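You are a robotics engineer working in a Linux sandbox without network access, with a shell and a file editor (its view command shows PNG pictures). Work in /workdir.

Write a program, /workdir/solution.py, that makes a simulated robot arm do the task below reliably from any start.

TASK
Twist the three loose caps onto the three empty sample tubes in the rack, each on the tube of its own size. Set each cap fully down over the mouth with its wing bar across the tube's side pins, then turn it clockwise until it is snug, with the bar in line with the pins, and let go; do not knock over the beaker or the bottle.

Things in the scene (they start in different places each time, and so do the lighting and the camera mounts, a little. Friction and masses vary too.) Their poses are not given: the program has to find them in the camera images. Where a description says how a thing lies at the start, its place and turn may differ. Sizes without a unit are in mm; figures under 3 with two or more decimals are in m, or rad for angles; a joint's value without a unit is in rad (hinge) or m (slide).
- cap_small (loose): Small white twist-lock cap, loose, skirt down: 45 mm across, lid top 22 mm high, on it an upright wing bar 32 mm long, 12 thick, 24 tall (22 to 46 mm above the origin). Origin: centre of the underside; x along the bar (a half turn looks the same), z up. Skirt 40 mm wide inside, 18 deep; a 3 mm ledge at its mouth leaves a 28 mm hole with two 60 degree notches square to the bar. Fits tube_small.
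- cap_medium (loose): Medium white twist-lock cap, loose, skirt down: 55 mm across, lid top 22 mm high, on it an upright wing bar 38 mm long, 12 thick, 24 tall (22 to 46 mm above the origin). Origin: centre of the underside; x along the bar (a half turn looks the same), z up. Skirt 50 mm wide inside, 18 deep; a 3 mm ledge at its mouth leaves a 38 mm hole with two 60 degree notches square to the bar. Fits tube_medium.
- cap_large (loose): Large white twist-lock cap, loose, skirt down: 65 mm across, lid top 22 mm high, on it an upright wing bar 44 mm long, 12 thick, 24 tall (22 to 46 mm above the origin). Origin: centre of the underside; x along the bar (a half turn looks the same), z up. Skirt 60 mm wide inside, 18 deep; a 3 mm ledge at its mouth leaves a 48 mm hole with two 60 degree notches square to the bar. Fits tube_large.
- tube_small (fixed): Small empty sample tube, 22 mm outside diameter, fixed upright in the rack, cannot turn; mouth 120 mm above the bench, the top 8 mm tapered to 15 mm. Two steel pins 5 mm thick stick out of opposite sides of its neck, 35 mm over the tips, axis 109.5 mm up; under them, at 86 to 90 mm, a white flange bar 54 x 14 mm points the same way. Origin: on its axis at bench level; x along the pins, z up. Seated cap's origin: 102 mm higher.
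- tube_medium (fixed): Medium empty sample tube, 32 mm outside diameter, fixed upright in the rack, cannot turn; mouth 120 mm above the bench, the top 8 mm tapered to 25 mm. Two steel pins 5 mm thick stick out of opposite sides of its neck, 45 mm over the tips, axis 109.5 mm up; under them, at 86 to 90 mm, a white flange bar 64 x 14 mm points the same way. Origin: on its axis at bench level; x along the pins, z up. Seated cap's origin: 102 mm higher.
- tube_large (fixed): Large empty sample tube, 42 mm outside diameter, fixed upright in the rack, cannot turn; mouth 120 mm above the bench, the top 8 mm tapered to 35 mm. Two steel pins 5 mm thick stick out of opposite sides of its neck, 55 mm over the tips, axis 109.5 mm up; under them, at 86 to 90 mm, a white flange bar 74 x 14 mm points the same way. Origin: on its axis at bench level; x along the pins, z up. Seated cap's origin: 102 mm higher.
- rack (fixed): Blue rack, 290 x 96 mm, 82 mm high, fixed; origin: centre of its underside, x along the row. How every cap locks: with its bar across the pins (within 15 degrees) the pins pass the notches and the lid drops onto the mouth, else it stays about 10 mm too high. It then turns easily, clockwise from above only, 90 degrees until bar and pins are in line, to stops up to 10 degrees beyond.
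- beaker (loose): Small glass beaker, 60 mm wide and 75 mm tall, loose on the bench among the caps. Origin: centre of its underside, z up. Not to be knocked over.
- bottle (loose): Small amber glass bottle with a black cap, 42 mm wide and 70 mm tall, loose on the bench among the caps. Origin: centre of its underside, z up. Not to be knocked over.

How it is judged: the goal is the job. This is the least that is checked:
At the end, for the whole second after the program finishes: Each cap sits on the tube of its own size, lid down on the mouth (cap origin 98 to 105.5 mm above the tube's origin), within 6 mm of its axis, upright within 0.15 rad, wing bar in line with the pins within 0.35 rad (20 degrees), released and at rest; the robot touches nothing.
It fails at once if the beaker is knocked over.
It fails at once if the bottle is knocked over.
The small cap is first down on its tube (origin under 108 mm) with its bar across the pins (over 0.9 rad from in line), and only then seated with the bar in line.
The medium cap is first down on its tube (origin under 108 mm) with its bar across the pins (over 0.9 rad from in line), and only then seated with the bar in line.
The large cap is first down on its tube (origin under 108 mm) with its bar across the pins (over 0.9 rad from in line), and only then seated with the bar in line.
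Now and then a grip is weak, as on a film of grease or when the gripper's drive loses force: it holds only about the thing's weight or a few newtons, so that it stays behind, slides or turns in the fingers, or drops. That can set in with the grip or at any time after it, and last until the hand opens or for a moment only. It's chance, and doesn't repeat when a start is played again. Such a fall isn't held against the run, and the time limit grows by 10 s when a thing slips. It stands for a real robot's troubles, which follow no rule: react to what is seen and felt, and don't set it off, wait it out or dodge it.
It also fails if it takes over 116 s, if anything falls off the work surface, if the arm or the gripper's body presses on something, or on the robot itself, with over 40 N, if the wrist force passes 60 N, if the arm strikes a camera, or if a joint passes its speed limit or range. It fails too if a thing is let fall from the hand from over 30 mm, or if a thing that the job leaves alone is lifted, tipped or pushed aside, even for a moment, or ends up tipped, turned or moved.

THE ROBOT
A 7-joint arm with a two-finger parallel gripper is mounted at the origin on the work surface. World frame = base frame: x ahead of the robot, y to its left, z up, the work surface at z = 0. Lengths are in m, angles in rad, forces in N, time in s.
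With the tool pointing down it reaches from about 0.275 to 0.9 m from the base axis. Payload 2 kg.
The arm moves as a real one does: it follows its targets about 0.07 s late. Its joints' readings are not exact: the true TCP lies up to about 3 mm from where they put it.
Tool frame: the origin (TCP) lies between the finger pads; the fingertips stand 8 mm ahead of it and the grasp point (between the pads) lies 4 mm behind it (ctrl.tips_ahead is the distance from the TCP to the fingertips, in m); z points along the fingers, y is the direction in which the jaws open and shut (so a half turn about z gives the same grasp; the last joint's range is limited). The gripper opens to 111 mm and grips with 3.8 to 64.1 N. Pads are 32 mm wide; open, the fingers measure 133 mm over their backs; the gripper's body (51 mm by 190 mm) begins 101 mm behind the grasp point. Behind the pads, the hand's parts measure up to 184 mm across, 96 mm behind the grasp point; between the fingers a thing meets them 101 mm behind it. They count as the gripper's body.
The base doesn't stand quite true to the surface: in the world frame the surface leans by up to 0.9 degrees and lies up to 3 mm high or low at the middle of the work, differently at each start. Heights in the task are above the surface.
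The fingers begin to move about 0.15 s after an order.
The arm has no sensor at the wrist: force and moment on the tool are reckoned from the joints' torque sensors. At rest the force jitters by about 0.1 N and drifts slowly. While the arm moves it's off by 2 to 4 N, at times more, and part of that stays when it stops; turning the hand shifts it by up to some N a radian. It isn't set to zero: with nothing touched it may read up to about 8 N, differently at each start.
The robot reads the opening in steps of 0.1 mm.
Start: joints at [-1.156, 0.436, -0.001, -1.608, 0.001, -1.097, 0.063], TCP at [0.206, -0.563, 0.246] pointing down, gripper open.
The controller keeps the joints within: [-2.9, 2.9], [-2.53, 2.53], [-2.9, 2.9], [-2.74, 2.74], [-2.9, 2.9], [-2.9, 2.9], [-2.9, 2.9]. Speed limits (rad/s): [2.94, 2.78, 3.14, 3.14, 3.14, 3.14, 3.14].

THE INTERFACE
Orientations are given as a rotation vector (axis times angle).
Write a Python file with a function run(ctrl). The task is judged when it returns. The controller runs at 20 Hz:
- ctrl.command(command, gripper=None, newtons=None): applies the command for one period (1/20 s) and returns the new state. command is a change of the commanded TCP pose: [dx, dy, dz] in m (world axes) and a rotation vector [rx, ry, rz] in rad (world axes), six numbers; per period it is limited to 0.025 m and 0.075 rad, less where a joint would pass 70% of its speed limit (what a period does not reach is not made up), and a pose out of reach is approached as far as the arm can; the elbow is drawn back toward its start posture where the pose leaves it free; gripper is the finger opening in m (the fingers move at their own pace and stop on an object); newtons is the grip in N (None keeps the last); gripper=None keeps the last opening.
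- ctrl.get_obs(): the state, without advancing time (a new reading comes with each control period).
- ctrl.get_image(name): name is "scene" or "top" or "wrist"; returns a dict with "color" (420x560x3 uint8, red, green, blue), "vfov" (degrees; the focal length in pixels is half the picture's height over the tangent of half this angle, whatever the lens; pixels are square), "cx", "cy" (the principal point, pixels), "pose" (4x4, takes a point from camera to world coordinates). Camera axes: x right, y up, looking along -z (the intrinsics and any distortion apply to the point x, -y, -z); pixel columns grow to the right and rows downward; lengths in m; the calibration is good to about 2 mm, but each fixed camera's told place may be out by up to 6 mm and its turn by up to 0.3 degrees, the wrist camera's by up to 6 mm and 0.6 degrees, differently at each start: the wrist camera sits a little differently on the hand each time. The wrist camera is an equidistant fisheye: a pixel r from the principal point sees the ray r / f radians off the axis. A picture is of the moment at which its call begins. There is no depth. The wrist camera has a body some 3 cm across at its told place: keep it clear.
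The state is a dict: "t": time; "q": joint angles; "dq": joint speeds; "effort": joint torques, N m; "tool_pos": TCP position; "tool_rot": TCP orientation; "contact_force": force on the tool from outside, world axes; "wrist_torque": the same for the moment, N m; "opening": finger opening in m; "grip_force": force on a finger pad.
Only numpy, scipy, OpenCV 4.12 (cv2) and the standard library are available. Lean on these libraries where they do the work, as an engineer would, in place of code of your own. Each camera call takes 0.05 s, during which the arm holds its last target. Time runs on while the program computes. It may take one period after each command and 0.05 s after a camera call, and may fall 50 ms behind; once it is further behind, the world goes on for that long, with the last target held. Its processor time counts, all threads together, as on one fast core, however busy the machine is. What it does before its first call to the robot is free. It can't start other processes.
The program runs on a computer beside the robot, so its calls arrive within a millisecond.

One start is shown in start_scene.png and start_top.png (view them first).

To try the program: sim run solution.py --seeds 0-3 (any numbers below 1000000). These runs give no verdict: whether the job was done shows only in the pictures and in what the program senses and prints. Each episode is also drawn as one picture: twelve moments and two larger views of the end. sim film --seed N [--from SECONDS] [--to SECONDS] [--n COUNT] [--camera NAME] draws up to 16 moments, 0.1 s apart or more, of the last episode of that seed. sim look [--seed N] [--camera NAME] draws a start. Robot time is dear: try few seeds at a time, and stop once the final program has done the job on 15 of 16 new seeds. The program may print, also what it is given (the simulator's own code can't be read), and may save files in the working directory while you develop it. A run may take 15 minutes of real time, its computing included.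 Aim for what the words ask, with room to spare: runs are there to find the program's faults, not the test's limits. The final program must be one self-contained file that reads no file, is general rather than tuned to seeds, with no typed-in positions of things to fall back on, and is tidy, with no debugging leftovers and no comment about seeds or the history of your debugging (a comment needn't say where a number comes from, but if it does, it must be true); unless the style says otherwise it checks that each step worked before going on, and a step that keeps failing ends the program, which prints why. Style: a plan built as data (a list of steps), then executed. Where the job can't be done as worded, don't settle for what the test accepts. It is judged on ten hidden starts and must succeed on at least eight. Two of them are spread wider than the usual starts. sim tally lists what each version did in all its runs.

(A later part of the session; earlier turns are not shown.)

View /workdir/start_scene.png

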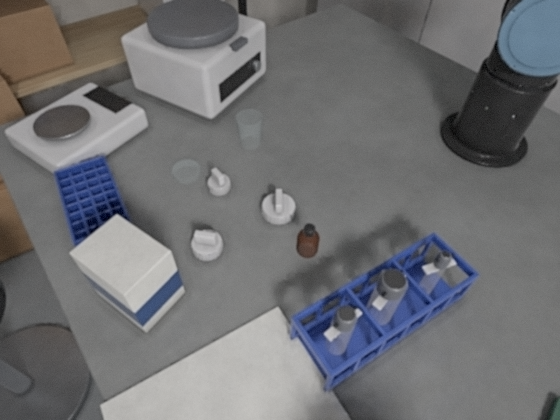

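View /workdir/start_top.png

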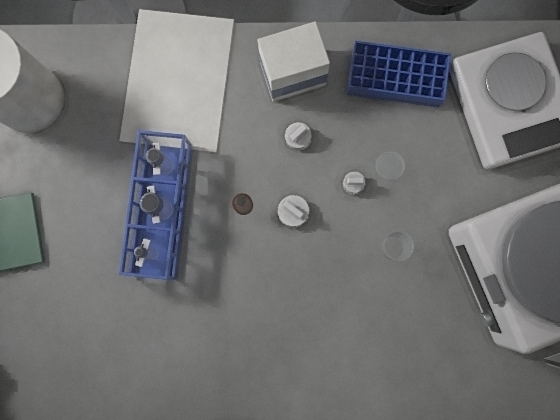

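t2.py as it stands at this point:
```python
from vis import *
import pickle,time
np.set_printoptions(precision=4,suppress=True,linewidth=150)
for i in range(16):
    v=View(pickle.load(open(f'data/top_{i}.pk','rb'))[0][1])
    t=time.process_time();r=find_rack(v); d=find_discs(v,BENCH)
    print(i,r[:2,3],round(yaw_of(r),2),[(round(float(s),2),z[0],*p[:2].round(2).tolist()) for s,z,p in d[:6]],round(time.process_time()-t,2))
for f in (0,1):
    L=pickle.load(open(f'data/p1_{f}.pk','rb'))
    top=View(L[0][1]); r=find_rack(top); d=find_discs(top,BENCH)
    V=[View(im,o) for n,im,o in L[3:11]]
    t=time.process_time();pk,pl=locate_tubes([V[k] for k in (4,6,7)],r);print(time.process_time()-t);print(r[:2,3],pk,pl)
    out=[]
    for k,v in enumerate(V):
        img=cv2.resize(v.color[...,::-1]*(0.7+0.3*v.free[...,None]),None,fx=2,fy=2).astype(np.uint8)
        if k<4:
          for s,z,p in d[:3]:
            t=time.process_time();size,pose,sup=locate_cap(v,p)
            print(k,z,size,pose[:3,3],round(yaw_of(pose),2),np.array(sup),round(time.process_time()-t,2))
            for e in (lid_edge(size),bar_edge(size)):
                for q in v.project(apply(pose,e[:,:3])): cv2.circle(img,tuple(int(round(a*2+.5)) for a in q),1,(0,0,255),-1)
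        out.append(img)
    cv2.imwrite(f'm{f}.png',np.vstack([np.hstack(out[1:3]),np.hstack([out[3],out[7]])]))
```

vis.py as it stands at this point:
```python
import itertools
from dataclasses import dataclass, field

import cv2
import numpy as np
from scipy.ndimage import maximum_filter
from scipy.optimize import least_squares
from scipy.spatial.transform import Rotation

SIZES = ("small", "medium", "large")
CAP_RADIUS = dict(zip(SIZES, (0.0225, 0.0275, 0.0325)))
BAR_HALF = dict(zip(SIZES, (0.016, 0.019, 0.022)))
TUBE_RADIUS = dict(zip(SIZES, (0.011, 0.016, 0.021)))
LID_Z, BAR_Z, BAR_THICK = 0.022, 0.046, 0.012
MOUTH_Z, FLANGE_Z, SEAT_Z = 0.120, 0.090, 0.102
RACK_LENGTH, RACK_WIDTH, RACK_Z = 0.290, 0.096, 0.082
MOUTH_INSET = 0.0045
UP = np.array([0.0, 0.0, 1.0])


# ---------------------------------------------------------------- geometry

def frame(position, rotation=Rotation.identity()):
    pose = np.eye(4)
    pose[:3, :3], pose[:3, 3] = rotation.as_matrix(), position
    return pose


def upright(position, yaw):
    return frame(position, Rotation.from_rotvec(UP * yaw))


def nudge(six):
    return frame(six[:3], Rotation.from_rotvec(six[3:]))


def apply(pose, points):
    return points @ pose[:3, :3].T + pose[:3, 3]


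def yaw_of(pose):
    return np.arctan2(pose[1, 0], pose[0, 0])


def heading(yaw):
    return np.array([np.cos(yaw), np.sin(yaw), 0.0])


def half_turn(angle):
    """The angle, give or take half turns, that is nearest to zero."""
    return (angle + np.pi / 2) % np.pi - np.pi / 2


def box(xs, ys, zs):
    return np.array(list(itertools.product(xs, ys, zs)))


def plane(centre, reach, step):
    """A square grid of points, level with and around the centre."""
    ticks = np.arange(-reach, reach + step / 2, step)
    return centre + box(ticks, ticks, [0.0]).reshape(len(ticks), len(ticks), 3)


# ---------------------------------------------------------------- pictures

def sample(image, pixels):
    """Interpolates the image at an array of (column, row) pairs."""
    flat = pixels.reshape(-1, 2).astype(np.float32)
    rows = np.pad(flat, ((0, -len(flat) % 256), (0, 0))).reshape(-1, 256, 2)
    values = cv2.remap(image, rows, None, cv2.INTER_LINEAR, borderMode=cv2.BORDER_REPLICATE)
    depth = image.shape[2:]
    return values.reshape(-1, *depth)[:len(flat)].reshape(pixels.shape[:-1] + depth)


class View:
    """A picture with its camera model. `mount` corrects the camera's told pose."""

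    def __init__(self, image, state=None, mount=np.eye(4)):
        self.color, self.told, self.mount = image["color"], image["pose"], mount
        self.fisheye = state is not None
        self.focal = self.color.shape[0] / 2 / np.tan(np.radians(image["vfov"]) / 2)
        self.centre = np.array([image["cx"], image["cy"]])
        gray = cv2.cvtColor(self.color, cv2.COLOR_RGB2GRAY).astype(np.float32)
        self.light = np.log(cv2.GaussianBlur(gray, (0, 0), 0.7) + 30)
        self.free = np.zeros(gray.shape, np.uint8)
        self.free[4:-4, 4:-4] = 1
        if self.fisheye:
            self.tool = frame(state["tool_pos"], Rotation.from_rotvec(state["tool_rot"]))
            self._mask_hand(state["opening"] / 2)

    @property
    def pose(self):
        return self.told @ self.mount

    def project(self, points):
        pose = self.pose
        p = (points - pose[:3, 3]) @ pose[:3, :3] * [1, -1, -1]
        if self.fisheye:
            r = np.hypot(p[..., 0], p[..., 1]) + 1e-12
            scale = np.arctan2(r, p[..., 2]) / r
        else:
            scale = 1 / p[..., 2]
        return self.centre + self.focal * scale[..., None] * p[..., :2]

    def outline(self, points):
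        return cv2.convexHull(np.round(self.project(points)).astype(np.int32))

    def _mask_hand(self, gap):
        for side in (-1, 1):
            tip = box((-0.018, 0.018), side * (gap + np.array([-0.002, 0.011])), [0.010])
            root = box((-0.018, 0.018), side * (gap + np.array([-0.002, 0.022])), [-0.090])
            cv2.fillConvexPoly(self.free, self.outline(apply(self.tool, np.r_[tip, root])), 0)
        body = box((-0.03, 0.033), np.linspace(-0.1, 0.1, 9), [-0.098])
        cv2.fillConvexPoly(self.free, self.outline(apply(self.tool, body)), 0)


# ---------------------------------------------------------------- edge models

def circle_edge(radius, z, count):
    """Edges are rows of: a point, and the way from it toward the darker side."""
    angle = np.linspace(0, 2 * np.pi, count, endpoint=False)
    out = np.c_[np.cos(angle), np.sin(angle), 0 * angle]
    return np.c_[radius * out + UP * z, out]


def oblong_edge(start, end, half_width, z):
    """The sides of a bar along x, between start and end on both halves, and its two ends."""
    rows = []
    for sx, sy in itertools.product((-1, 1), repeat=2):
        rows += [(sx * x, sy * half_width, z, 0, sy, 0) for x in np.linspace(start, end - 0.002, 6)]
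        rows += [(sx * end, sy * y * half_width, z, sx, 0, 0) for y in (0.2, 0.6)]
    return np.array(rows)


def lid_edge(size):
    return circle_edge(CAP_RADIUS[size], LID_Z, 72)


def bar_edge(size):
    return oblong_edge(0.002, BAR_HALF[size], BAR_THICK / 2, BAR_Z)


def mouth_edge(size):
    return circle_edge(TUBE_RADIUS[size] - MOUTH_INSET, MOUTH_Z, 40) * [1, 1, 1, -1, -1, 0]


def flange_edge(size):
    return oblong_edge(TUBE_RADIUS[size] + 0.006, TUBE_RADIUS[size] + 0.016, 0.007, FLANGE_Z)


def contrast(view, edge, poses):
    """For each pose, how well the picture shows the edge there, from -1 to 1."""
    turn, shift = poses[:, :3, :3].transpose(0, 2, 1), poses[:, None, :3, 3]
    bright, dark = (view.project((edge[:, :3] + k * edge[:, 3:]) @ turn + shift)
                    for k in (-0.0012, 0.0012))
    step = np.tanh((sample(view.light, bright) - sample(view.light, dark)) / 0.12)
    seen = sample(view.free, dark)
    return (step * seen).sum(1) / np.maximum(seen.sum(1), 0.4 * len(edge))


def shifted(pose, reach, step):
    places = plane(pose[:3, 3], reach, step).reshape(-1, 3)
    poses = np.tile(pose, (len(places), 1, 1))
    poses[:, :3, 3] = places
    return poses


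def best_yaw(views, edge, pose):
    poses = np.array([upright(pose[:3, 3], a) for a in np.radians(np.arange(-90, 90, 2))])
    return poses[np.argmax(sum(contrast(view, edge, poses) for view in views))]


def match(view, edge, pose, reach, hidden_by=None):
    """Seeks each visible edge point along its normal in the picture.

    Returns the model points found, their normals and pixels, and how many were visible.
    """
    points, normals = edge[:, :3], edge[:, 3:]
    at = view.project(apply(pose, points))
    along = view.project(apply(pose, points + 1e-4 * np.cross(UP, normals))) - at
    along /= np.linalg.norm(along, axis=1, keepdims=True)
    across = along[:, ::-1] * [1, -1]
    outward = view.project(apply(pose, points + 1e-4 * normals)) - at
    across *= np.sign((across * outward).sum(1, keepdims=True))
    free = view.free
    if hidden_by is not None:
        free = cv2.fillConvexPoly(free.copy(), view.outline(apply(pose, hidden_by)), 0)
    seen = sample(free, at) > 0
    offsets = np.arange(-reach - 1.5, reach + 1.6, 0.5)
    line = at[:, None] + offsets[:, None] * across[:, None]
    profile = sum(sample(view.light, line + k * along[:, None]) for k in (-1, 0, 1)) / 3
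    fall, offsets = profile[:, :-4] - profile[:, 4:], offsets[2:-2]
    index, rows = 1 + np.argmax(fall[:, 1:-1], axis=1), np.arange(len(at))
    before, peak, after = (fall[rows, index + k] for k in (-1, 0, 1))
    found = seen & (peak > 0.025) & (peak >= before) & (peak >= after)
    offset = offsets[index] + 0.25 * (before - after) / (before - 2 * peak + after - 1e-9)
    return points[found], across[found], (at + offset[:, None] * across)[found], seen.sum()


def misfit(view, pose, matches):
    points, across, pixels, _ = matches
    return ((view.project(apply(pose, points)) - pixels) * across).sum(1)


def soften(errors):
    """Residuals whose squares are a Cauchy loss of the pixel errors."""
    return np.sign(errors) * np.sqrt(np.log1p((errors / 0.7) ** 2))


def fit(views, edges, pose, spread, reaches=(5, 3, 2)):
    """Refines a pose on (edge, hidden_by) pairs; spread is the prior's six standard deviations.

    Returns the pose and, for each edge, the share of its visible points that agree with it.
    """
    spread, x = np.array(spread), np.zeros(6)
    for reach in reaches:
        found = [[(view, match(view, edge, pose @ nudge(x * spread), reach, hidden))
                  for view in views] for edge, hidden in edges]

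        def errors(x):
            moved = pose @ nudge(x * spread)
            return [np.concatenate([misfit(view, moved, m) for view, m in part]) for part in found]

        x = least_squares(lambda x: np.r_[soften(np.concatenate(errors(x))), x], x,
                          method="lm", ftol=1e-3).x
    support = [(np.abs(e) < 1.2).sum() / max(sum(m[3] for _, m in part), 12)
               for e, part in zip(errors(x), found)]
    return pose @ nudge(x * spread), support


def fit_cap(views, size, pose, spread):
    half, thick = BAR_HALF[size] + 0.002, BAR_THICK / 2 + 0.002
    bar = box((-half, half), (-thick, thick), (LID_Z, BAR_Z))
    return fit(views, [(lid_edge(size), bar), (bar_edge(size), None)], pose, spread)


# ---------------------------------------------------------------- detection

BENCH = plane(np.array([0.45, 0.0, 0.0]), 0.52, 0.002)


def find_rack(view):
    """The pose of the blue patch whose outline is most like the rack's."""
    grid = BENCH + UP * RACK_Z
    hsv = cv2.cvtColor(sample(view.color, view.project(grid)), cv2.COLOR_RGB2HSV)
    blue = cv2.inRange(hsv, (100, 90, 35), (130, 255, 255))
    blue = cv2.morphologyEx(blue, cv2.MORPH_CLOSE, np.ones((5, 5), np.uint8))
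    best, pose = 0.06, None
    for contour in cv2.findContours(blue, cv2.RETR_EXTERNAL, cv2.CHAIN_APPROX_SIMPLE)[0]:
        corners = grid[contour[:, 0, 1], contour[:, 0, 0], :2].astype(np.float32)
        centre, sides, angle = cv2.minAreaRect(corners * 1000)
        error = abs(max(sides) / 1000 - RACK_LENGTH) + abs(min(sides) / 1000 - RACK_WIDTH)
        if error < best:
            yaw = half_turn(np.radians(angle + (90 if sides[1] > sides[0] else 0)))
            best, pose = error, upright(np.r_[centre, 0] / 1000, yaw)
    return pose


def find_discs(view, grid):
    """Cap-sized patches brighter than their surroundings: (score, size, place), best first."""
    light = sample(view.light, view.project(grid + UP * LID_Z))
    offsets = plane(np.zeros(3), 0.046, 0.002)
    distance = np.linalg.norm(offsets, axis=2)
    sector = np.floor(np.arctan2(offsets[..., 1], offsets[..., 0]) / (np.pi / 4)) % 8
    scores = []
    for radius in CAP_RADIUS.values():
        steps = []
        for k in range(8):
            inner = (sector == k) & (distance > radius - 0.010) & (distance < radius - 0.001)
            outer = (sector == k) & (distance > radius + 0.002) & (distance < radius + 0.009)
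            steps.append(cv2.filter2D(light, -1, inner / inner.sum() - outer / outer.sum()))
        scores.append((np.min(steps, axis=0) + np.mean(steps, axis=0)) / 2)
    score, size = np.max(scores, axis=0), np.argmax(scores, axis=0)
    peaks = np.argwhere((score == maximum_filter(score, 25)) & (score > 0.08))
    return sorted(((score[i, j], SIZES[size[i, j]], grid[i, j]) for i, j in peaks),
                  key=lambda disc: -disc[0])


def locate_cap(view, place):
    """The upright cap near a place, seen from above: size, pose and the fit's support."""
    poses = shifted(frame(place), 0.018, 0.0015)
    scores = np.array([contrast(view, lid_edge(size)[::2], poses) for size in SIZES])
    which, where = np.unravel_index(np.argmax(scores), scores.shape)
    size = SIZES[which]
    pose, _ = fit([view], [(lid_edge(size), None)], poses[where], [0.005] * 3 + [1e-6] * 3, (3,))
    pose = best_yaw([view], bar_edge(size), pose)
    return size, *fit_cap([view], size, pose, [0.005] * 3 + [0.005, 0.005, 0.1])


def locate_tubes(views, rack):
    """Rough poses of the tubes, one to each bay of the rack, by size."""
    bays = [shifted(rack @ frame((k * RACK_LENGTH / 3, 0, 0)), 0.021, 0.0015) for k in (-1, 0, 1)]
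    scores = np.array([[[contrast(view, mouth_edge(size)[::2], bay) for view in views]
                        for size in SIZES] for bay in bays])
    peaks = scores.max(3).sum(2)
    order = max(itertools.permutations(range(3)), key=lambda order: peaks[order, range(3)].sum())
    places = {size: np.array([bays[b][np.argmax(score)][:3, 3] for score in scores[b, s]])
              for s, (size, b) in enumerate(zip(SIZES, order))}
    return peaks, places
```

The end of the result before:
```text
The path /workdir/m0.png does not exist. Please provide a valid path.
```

```bash
cd /workdir; python3 - <<'E'
s=open('vis.py').read()
a=s.index('def find_rack');b=s.index('def find_discs')
s=s[:a]+'''def find_rack(view):
    """The pose of the blue patch whose outline is most like the rack's, or None."""
    blue = cv2.inRange(cv2.cvtColor(view.color, cv2.COLOR_RGB2HSV), (100, 90, 35), (130, 255, 255))
    blue = cv2.morphologyEx(blue, cv2.MORPH_CLOSE, np.ones((5, 5), np.uint8))
    corners = box((-RACK_LENGTH / 2, RACK_LENGTH / 2), (-RACK_WIDTH / 2, RACK_WIDTH / 2), (0, RACK_Z))
    ways = circle_edge(1, 0, 36)[:, :2].T
    fits = []
    for contour in cv2.findContours(blue, cv2.RETR_EXTERNAL, cv2.CHAIN_APPROX_SIMPLE)[0]:
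        if cv2.contourArea(contour) < 2000:
            continue
        extent = (contour[:, 0] @ ways).max(0)

        def gaps(x):
            return (view.project(apply(upright((*x[:2], 0), x[2]), corners)) @ ways).max(0) - extent

        fits += [least_squares(gaps, (*BENCH.mean((0, 1))[:2], yaw)) for yaw in (0.1, 1.5)]
    good = [f for f in fits if np.sqrt(np.mean(f.fun ** 2)) < 5]
    if not good:
        return None
    x = min(good, key=lambda f: f.cost).x
    return upright((*x[:2], 0), half_turn(x[2]))


'''+s[b:]
open('vis.py','w').write(s)
E
python3 t2.py
```

View /workdir/m0.png

```text
0 [0.5353 0.1318] 0.04 [(0.33, 'l', 0.7, -0.13), (0.3, 'm', 0.47, -0.27), (0.28, 's', 0.57, -0.09), (0.19, 's', 0.83, -0.41), (0.17, 'l', 0.43, -0.52), (0.15, 's', 0.62, 0.14)] 0.43
Traceback (most recent call last):
  File "/workdir/t2.py", line 7, in <module>
    print(i,r[:2,3],round(yaw_of(r),2),[(round(float(s),2),z[0],*p[:2].round(2).tolist()) for s,z,p in d[:6]],round(time.process_time()-t,2))
            ~^^^^^^
TypeError: 'NoneType' object is not subscriptable
```

```text
The path /workdir/m0.png does not exist. Please provide a valid path.
```

```bash
cd /workdir; python3 - <<'E'
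from vis import *
import pickle
o=[]
for i in range(16):
    v=View(pickle.load(open(f'data/top_{i}.pk','rb'))[0][1])
    hsv=cv2.cvtColor(cv2.GaussianBlur(v.color,(0,0),0.8), cv2.COLOR_RGB2HSV)
    print(np.percentile(hsv[...,1],[10,50,80]))
    o.append(np.hstack([cv2.inRange(cv2.cvtColor(v.color, cv2.COLOR_RGB2HSV), (100, 90, 35), (130, 255, 255))[80:320,60:260],hsv[80:320,60:260,1]]))
cv2.imwrite('m.png',np.vstack([np.hstack(o[i:i+4]) for i in range(0,16,4)]))
E
```

View /workdir/m.png

```text
[5. 8. 9.]
[4. 7. 9.]
[3. 6. 9.]
[2. 4. 5.]
[ 4.  5. 11.]
[ 3.  8. 10.]
[4. 6. 8.]
[ 7.  9. 11.]
[4. 6. 9.]
[ 5.  8. 10.]
[ 5.  8. 10.]
[4. 7. 9.]
[2. 4. 7.]
[4. 7. 9.]
[2. 4. 6.]
[ 5.  9. 10.]
```

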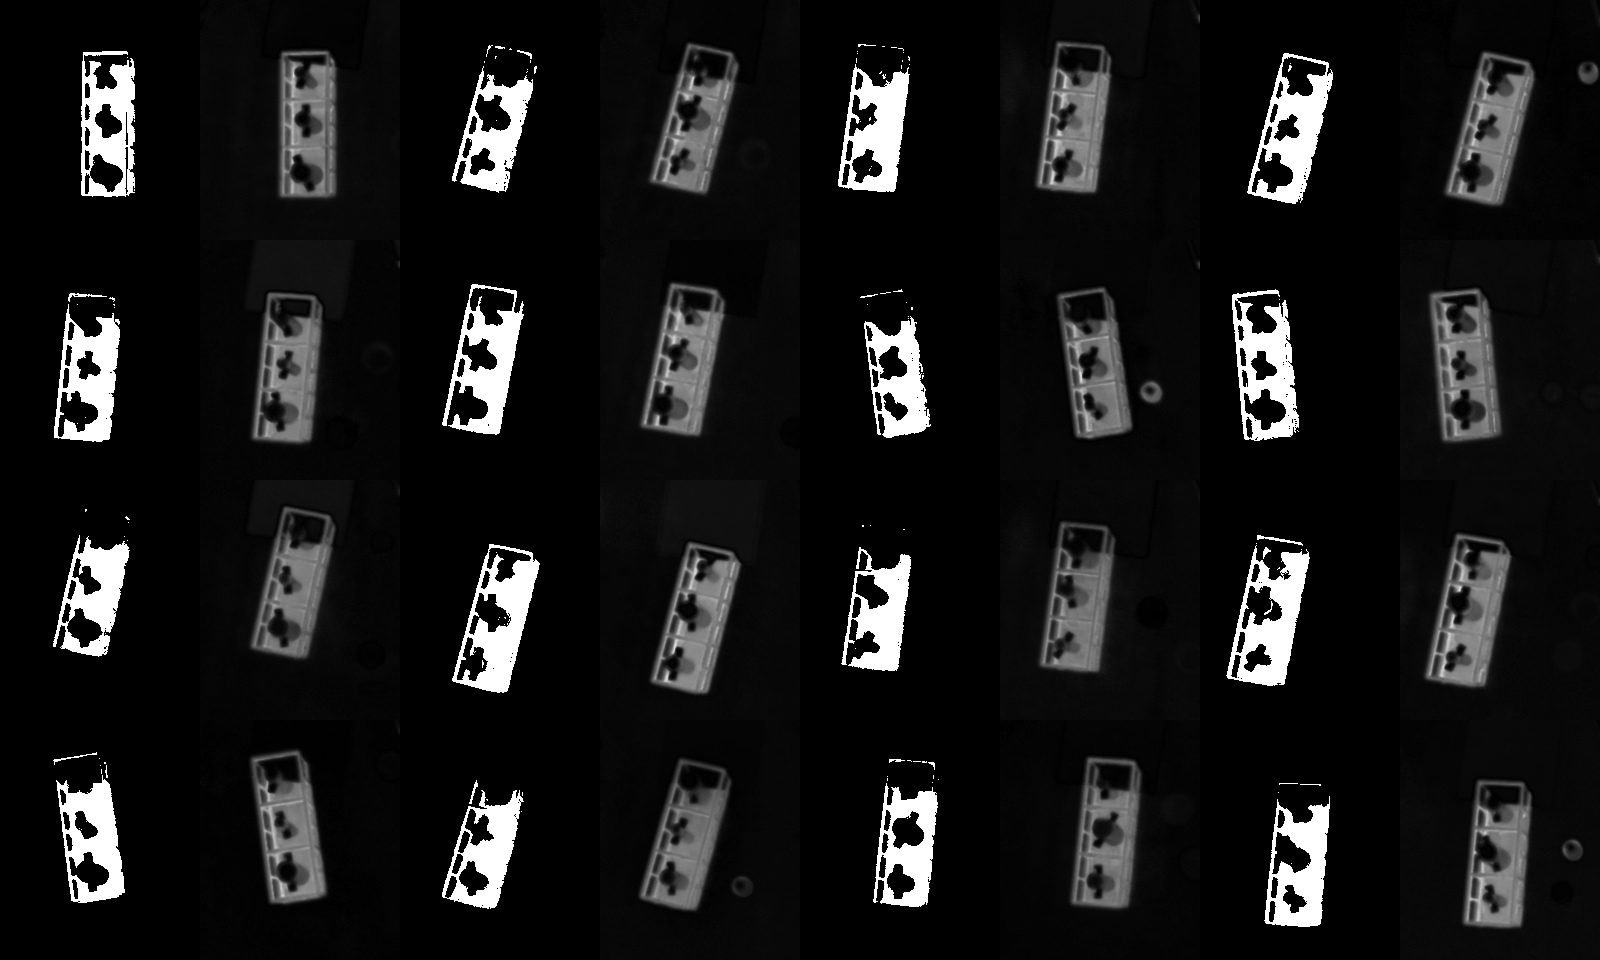

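```bash
cd /workdir; python3 - <<'E'
s=open('vis.py').read()
s=s.replace('''    blue = cv2.inRange(cv2.cvtColor(view.color, cv2.COLOR_RGB2HSV), (100, 90, 35), (130, 255, 255))
''','''    blueness = view.color @ np.array([-0.5, -0.5, 1.0])
    blue = (blueness > np.median(blueness) + 16).astype(np.uint8)
''')
open('vis.py','w').write(s)
E
python3 t2.py
```

View /workdir/m0.png

```text
0 [0.5346 0.133 ] 0.04 [(0.33, 'l', 0.7, -0.13), (0.3, 'm', 0.47, -0.27), (0.28, 's', 0.57, -0.09), (0.19, 's', 0.83, -0.41), (0.17, 'l', 0.43, -0.52), (0.15, 's', 0.62, 0.14)] 0.39
1 [0.5705 0.1533] -0.22 [(0.36, 'l', 0.45, -0.2), (0.32, 'm', 0.54, -0.29), (0.29, 's', 0.67, -0.15), (0.26, 'm', 0.69, 0.12), (0.16, 's', 0.67, 0.05), (0.15, 'l', 0.82, -0.37)] 0.39
2 [0.5673 0.1734] -0.11 [(0.4, 'l', 0.57, -0.19), (0.39, 'm', 0.43, -0.11), (0.29, 's', 0.68, -0.19), (0.29, 's', 0.69, 0.15), (0.2, 'l', 0.8, -0.34), (0.19, 'l', 0.81, -0.29)] 0.39
3 [0.5499 0.1422] -0.21 [(0.42, 'm', 0.42, -0.36), (0.4, 'l', 0.59, -0.17), (0.32, 's', 0.49, -0.07), (0.18, 'l', 0.83, -0.34), (0.17, 's', 0.81, -0.4), (0.15, 'l', 0.84, -0.29)] 0.39
4 [0.552  0.1424] -0.06 [(0.33, 'l', 0.43, 0.03), (0.31, 'm', 0.5, -0.22), (0.25, 's', 0.52, -0.1), (0.21, 's', 0.68, 0.14), (0.14, 'l', 0.82, -0.39), (0.14, 's', 0.84, -0.48)] 0.39
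5 [0.557  0.1783] -0.13 [(0.36, 'l', 0.42, -0.05), (0.34, 'm', 0.52, -0.24), (0.3, 's', 0.46, -0.34), (0.25, 's', 0.69, 0.16), (0.2, 's', 0.85, -0.31), (0.17, 's', 0.83, -0.41)] 0.4
6 [0.5778 0.1418] 0.13 [(0.34, 'm', 0.39, -0.27), (0.34, 'l', 0.67, -0.14), (0.26, 's', 0.71, 0.15), (0.22, 's', 0.54, -0.23), (0.21, 'l', 0.83, -0.39), (0.21, 'l', 0.83, -0.34)] 0.4
7 [0.5477 0.1832] 0.14 [(0.37, 'm', 0.49, -0.08), (0.31, 's', 0.5, 0.01), (0.31, 'l', 0.5, -0.27), (0.18, 's', 0.64, 0.2), (0.17, 'l', 0.42, -0.52), (0.16, 's', 0.83, -0.41)] 0.4
8 [0.575  0.1335] -0.18 [(0.32, 'l', 0.49, -0.31), (0.31, 's', 0.67, -0.04), (0.3, 'm', 0.43, -0.03), (0.17, 's', 0.7, 0.1), (0.16, 'l', 0.82, -0.39), (0.14, 'l', 0.83, -0.32)] 0.4
9 [0.5282 0.1519] -0.23 [(0.31, 'l', 0.56, -0.27), (0.27, 'm', 0.6, -0.38), (0.22, 's', 0.48, -0.09), (0.18, 'l', 0.82, -0.37), (0.15, 's', 0.92, 0.03), (0.15, 'l', 0.41, -0.52)] 0.39
10 [0.574  0.1805] -0.12 [(0.36, 'l', 0.55, 0.03), (0.29, 'm', 0.53, -0.12), (0.28, 's', 0.57, -0.22), (0.15, 's', 0.7, 0.15), (0.14, 's', 0.57, 0.1), (0.14, 'l', 0.83, -0.36)] 0.39
11 [0.5427 0.1857] -0.16 [(0.43, 'l', 0.66, -0.27), (0.24, 'm', 0.66, -0.07), (0.22, 's', 0.55, -0.22), (0.2, 'l', 0.83, -0.36), (0.19, 's', 0.82, -0.33), (0.18, 's', 0.85, -0.28)] 0.39
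12 [0.5647 0.151 ] 0.17 [(0.39, 'l', 0.39, -0.22), (0.33, 'm', 0.62, -0.13), (0.28, 's', 0.7, 0.16), (0.28, 's', 0.47, -0.15), (0.19, 'l', 0.83, -0.29), (0.19, 'l', 0.82, -0.39)] 0.39
13 [0.5616 0.1776] -0.23 [(0.33, 'm', 0.45, -0.22), (0.31, 'l', 0.64, -0.26), (0.28, 's', 0.49, -0.33), (0.21, 's', 0.69, 0.14), (0.15, 'l', 0.8, -0.34), (0.15, 'l', 0.81, -0.29)] 0.38
14 [0.563  0.1383] -0.07 [(0.3, 'l', 0.51, -0.04), (0.28, 'm', 0.63, -0.11), (0.25, 's', 0.46, -0.2), (0.19, 'm', 0.69, 0.12), (0.17, 'l', 0.81, -0.36), (0.16, 'l', 0.82, -0.29)] 0.38
15 [0.5536 0.145 ] -0.08 [(0.36, 'l', 0.64, -0.22), (0.35, 'm', 0.39, -0.38), (0.27, 's', 0.47, 0.02), (0.2, 's', 0.68, 0.13), (0.19, 'l', 0.8, -0.35), (0.18, 'l', 0.82, -0.37)] 0.38
0.055917002999999355
[0.5654 0.1407] [[1.9913 2.7364 1.8424]
 [2.7249 1.5687 1.6579]
 [1.9485 1.7618 2.7367]] {'small': array([[0.5564, 0.1437, 0.    ],
       [0.5564, 0.1542, 0.    ],
       [0.5609, 0.1497, 0.    ]]), 'medium': array([[0.4657, 0.1659, 0.    ],
       [0.4717, 0.1599, 0.    ],
       [0.4702, 0.1704, 0.    ]]), 'large': array([[0.6531, 0.1109, 0.    ],
       [0.6411, 0.1229, 0.    ],
       [0.6576, 0.1169, 0.    ]])}
0 large large [ 0.4024 -0.2985  0.0002] -1.4 [0.942  0.7812] 0.02
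0 medium medium [ 0.6365 -0.0518  0.0056] -1.22 [0.9231 0.9048] 0.02
0 small small [ 0.5674 -0.253   0.0037] 0.67 [0.875 0.875] 0.02
1 large large [ 0.403  -0.3003 -0.0022] -1.39 [0.9375 0.8438] 0.02
1 medium medium [ 0.638  -0.0525  0.0029] -1.21 [0.9714 1.    ] 0.02
1 small small [ 0.5691 -0.2555 -0.0019] 0.69 [0.9298 0.8438] 0.02
2 large small [ 0.386 -0.318  0.   ] -1.57 [0. 0.] 0.02
2 medium medium [ 0.6378 -0.0549  0.0039] -1.2 [0.9859 0.9062] 0.02
2 small small [ 0.5688 -0.2587 -0.0037] 0.7 [0.9649 0.9375] 0.02
3 large large [ 0.4041 -0.301  -0.0026] -0.57 [1.     0.1667] 0.02
3 medium medium [ 0.6381 -0.0516  0.007 ] -1.21 [0.8281 0.875 ] 0.02
3 small small [ 0.5698 -0.2568 -0.0032] 0.62 [1. 1.] 0.02
0.05797506499999905
[0.5499 0.1917] [[2.6423 1.6397 1.5408]
 [1.6117 1.6984 2.0223]
 [1.4281 1.2225 1.3034]] {'small': array([[0.4766, 0.1707, 0.    ],
       [0.4571, 0.1587, 0.    ],
       [0.4646, 0.1632, 0.    ]]), 'medium': array([[0.6428, 0.2142, 0.    ],
       [0.6233, 0.2142, 0.    ],
       [0.6653, 0.1917, 0.    ]]), 'large': array([[0.5544, 0.1857, 0.    ],
       [0.5529, 0.1782, 0.    ],
       [0.5619, 0.1827, 0.    ]])}
0 medium medium [0.501  0.0657 0.0007] 0.07 [1.   0.75] 0.02
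0 large large [ 0.5723 -0.1672 -0.0041] -1.29 [0.9583 1.    ] 0.02
0 small small [ 0.4125 -0.1996  0.011 ] 0.65 [1. 1.] 0.02
1 medium medium [0.5021 0.0646 0.0003] 0.08 [0.9403 0.8125] 0.02
1 large large [ 0.5727 -0.1678 -0.0017] -1.28 [0.9701 0.875 ] 0.02
1 small small [ 0.4114 -0.2005  0.0013] 0.66 [0.74 1.  ] 0.02
2 medium medium [ 0.5019  0.0639 -0.0015] 0.06 [0.95   0.9062] 0.02
2 large large [ 0.5731 -0.1695 -0.0018] -1.28 [0.803 0.625] 0.02
2 small small [ 0.388 -0.216  0.   ] -1.57 [0. 0.] 0.01
3 medium medium [0.505  0.0632 0.0045] 0.05 [0.75   0.8125] 0.02
3 large large [ 0.5738 -0.1692 -0.004 ] -1.27 [0.9231 0.6875] 0.02
3 small small [ 0.4196 -0.1924 -0.0027] 0.65 [0.7949 0.5833] 0.02
```

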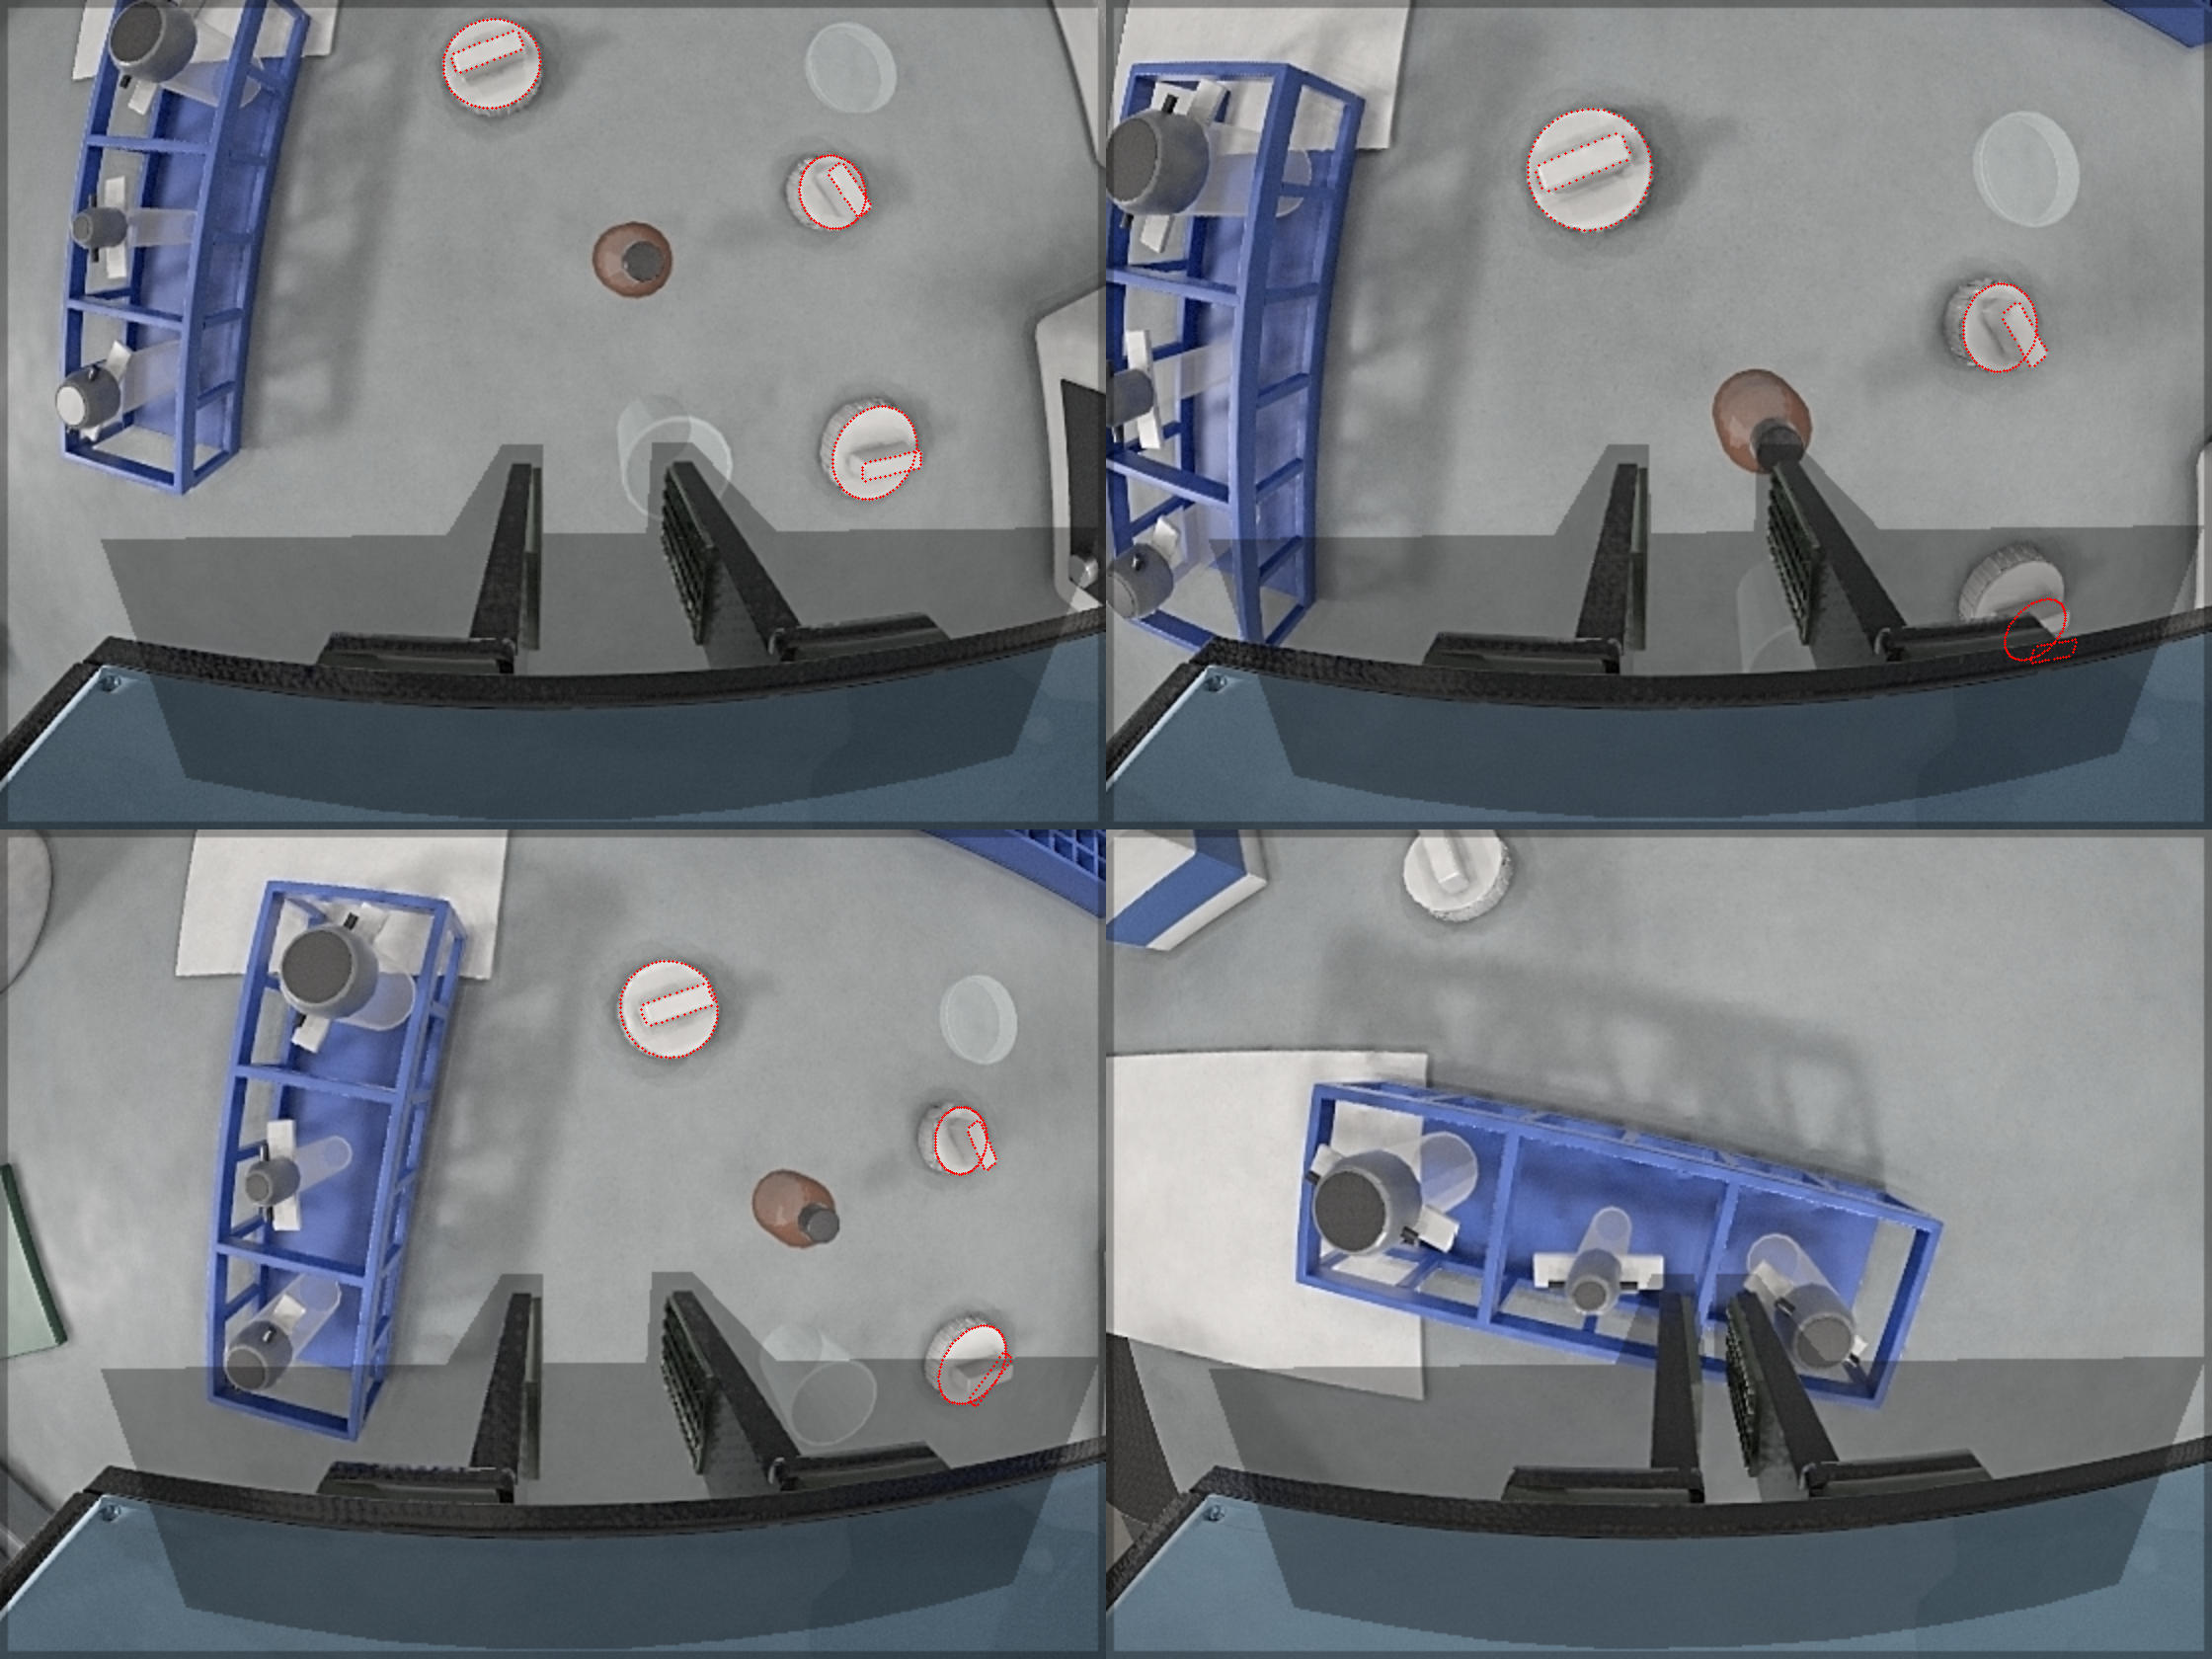

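```bash
cd /workdir; python3 -c "
import cv2,numpy as np,pickle
L=pickle.load(open('data/p1_0.pk','rb'))
L1=pickle.load(open('data/p1_1.pk','rb'))
def cr(L,i,x,y,w=50): return cv2.resize(L[i][1]['color'][max(y-w,0):max(y-w,0)+2*w,x-w:x+w,::-1],(450,450),interpolation=cv2.INTER_CUBIC)
a=[cr(L1,9,220,215),cr(L1,9,343,198),cr(L1,9,440,160),cr(L1,10,155,290),cr(L1,10,245,268),cr(L1,10,365,242),cr(L1,8,213,70),cr(L1,8,252,185),cr(L1,8,280,295),cr(L,10,135,185),cr(L,10,248,230),cr(L,10,355,250)]
cv2.imwrite('m.png',np.vstack([np.hstack(a[i:i+4]) for i in (0,4,8)]))"
```

View /workdir/m.png

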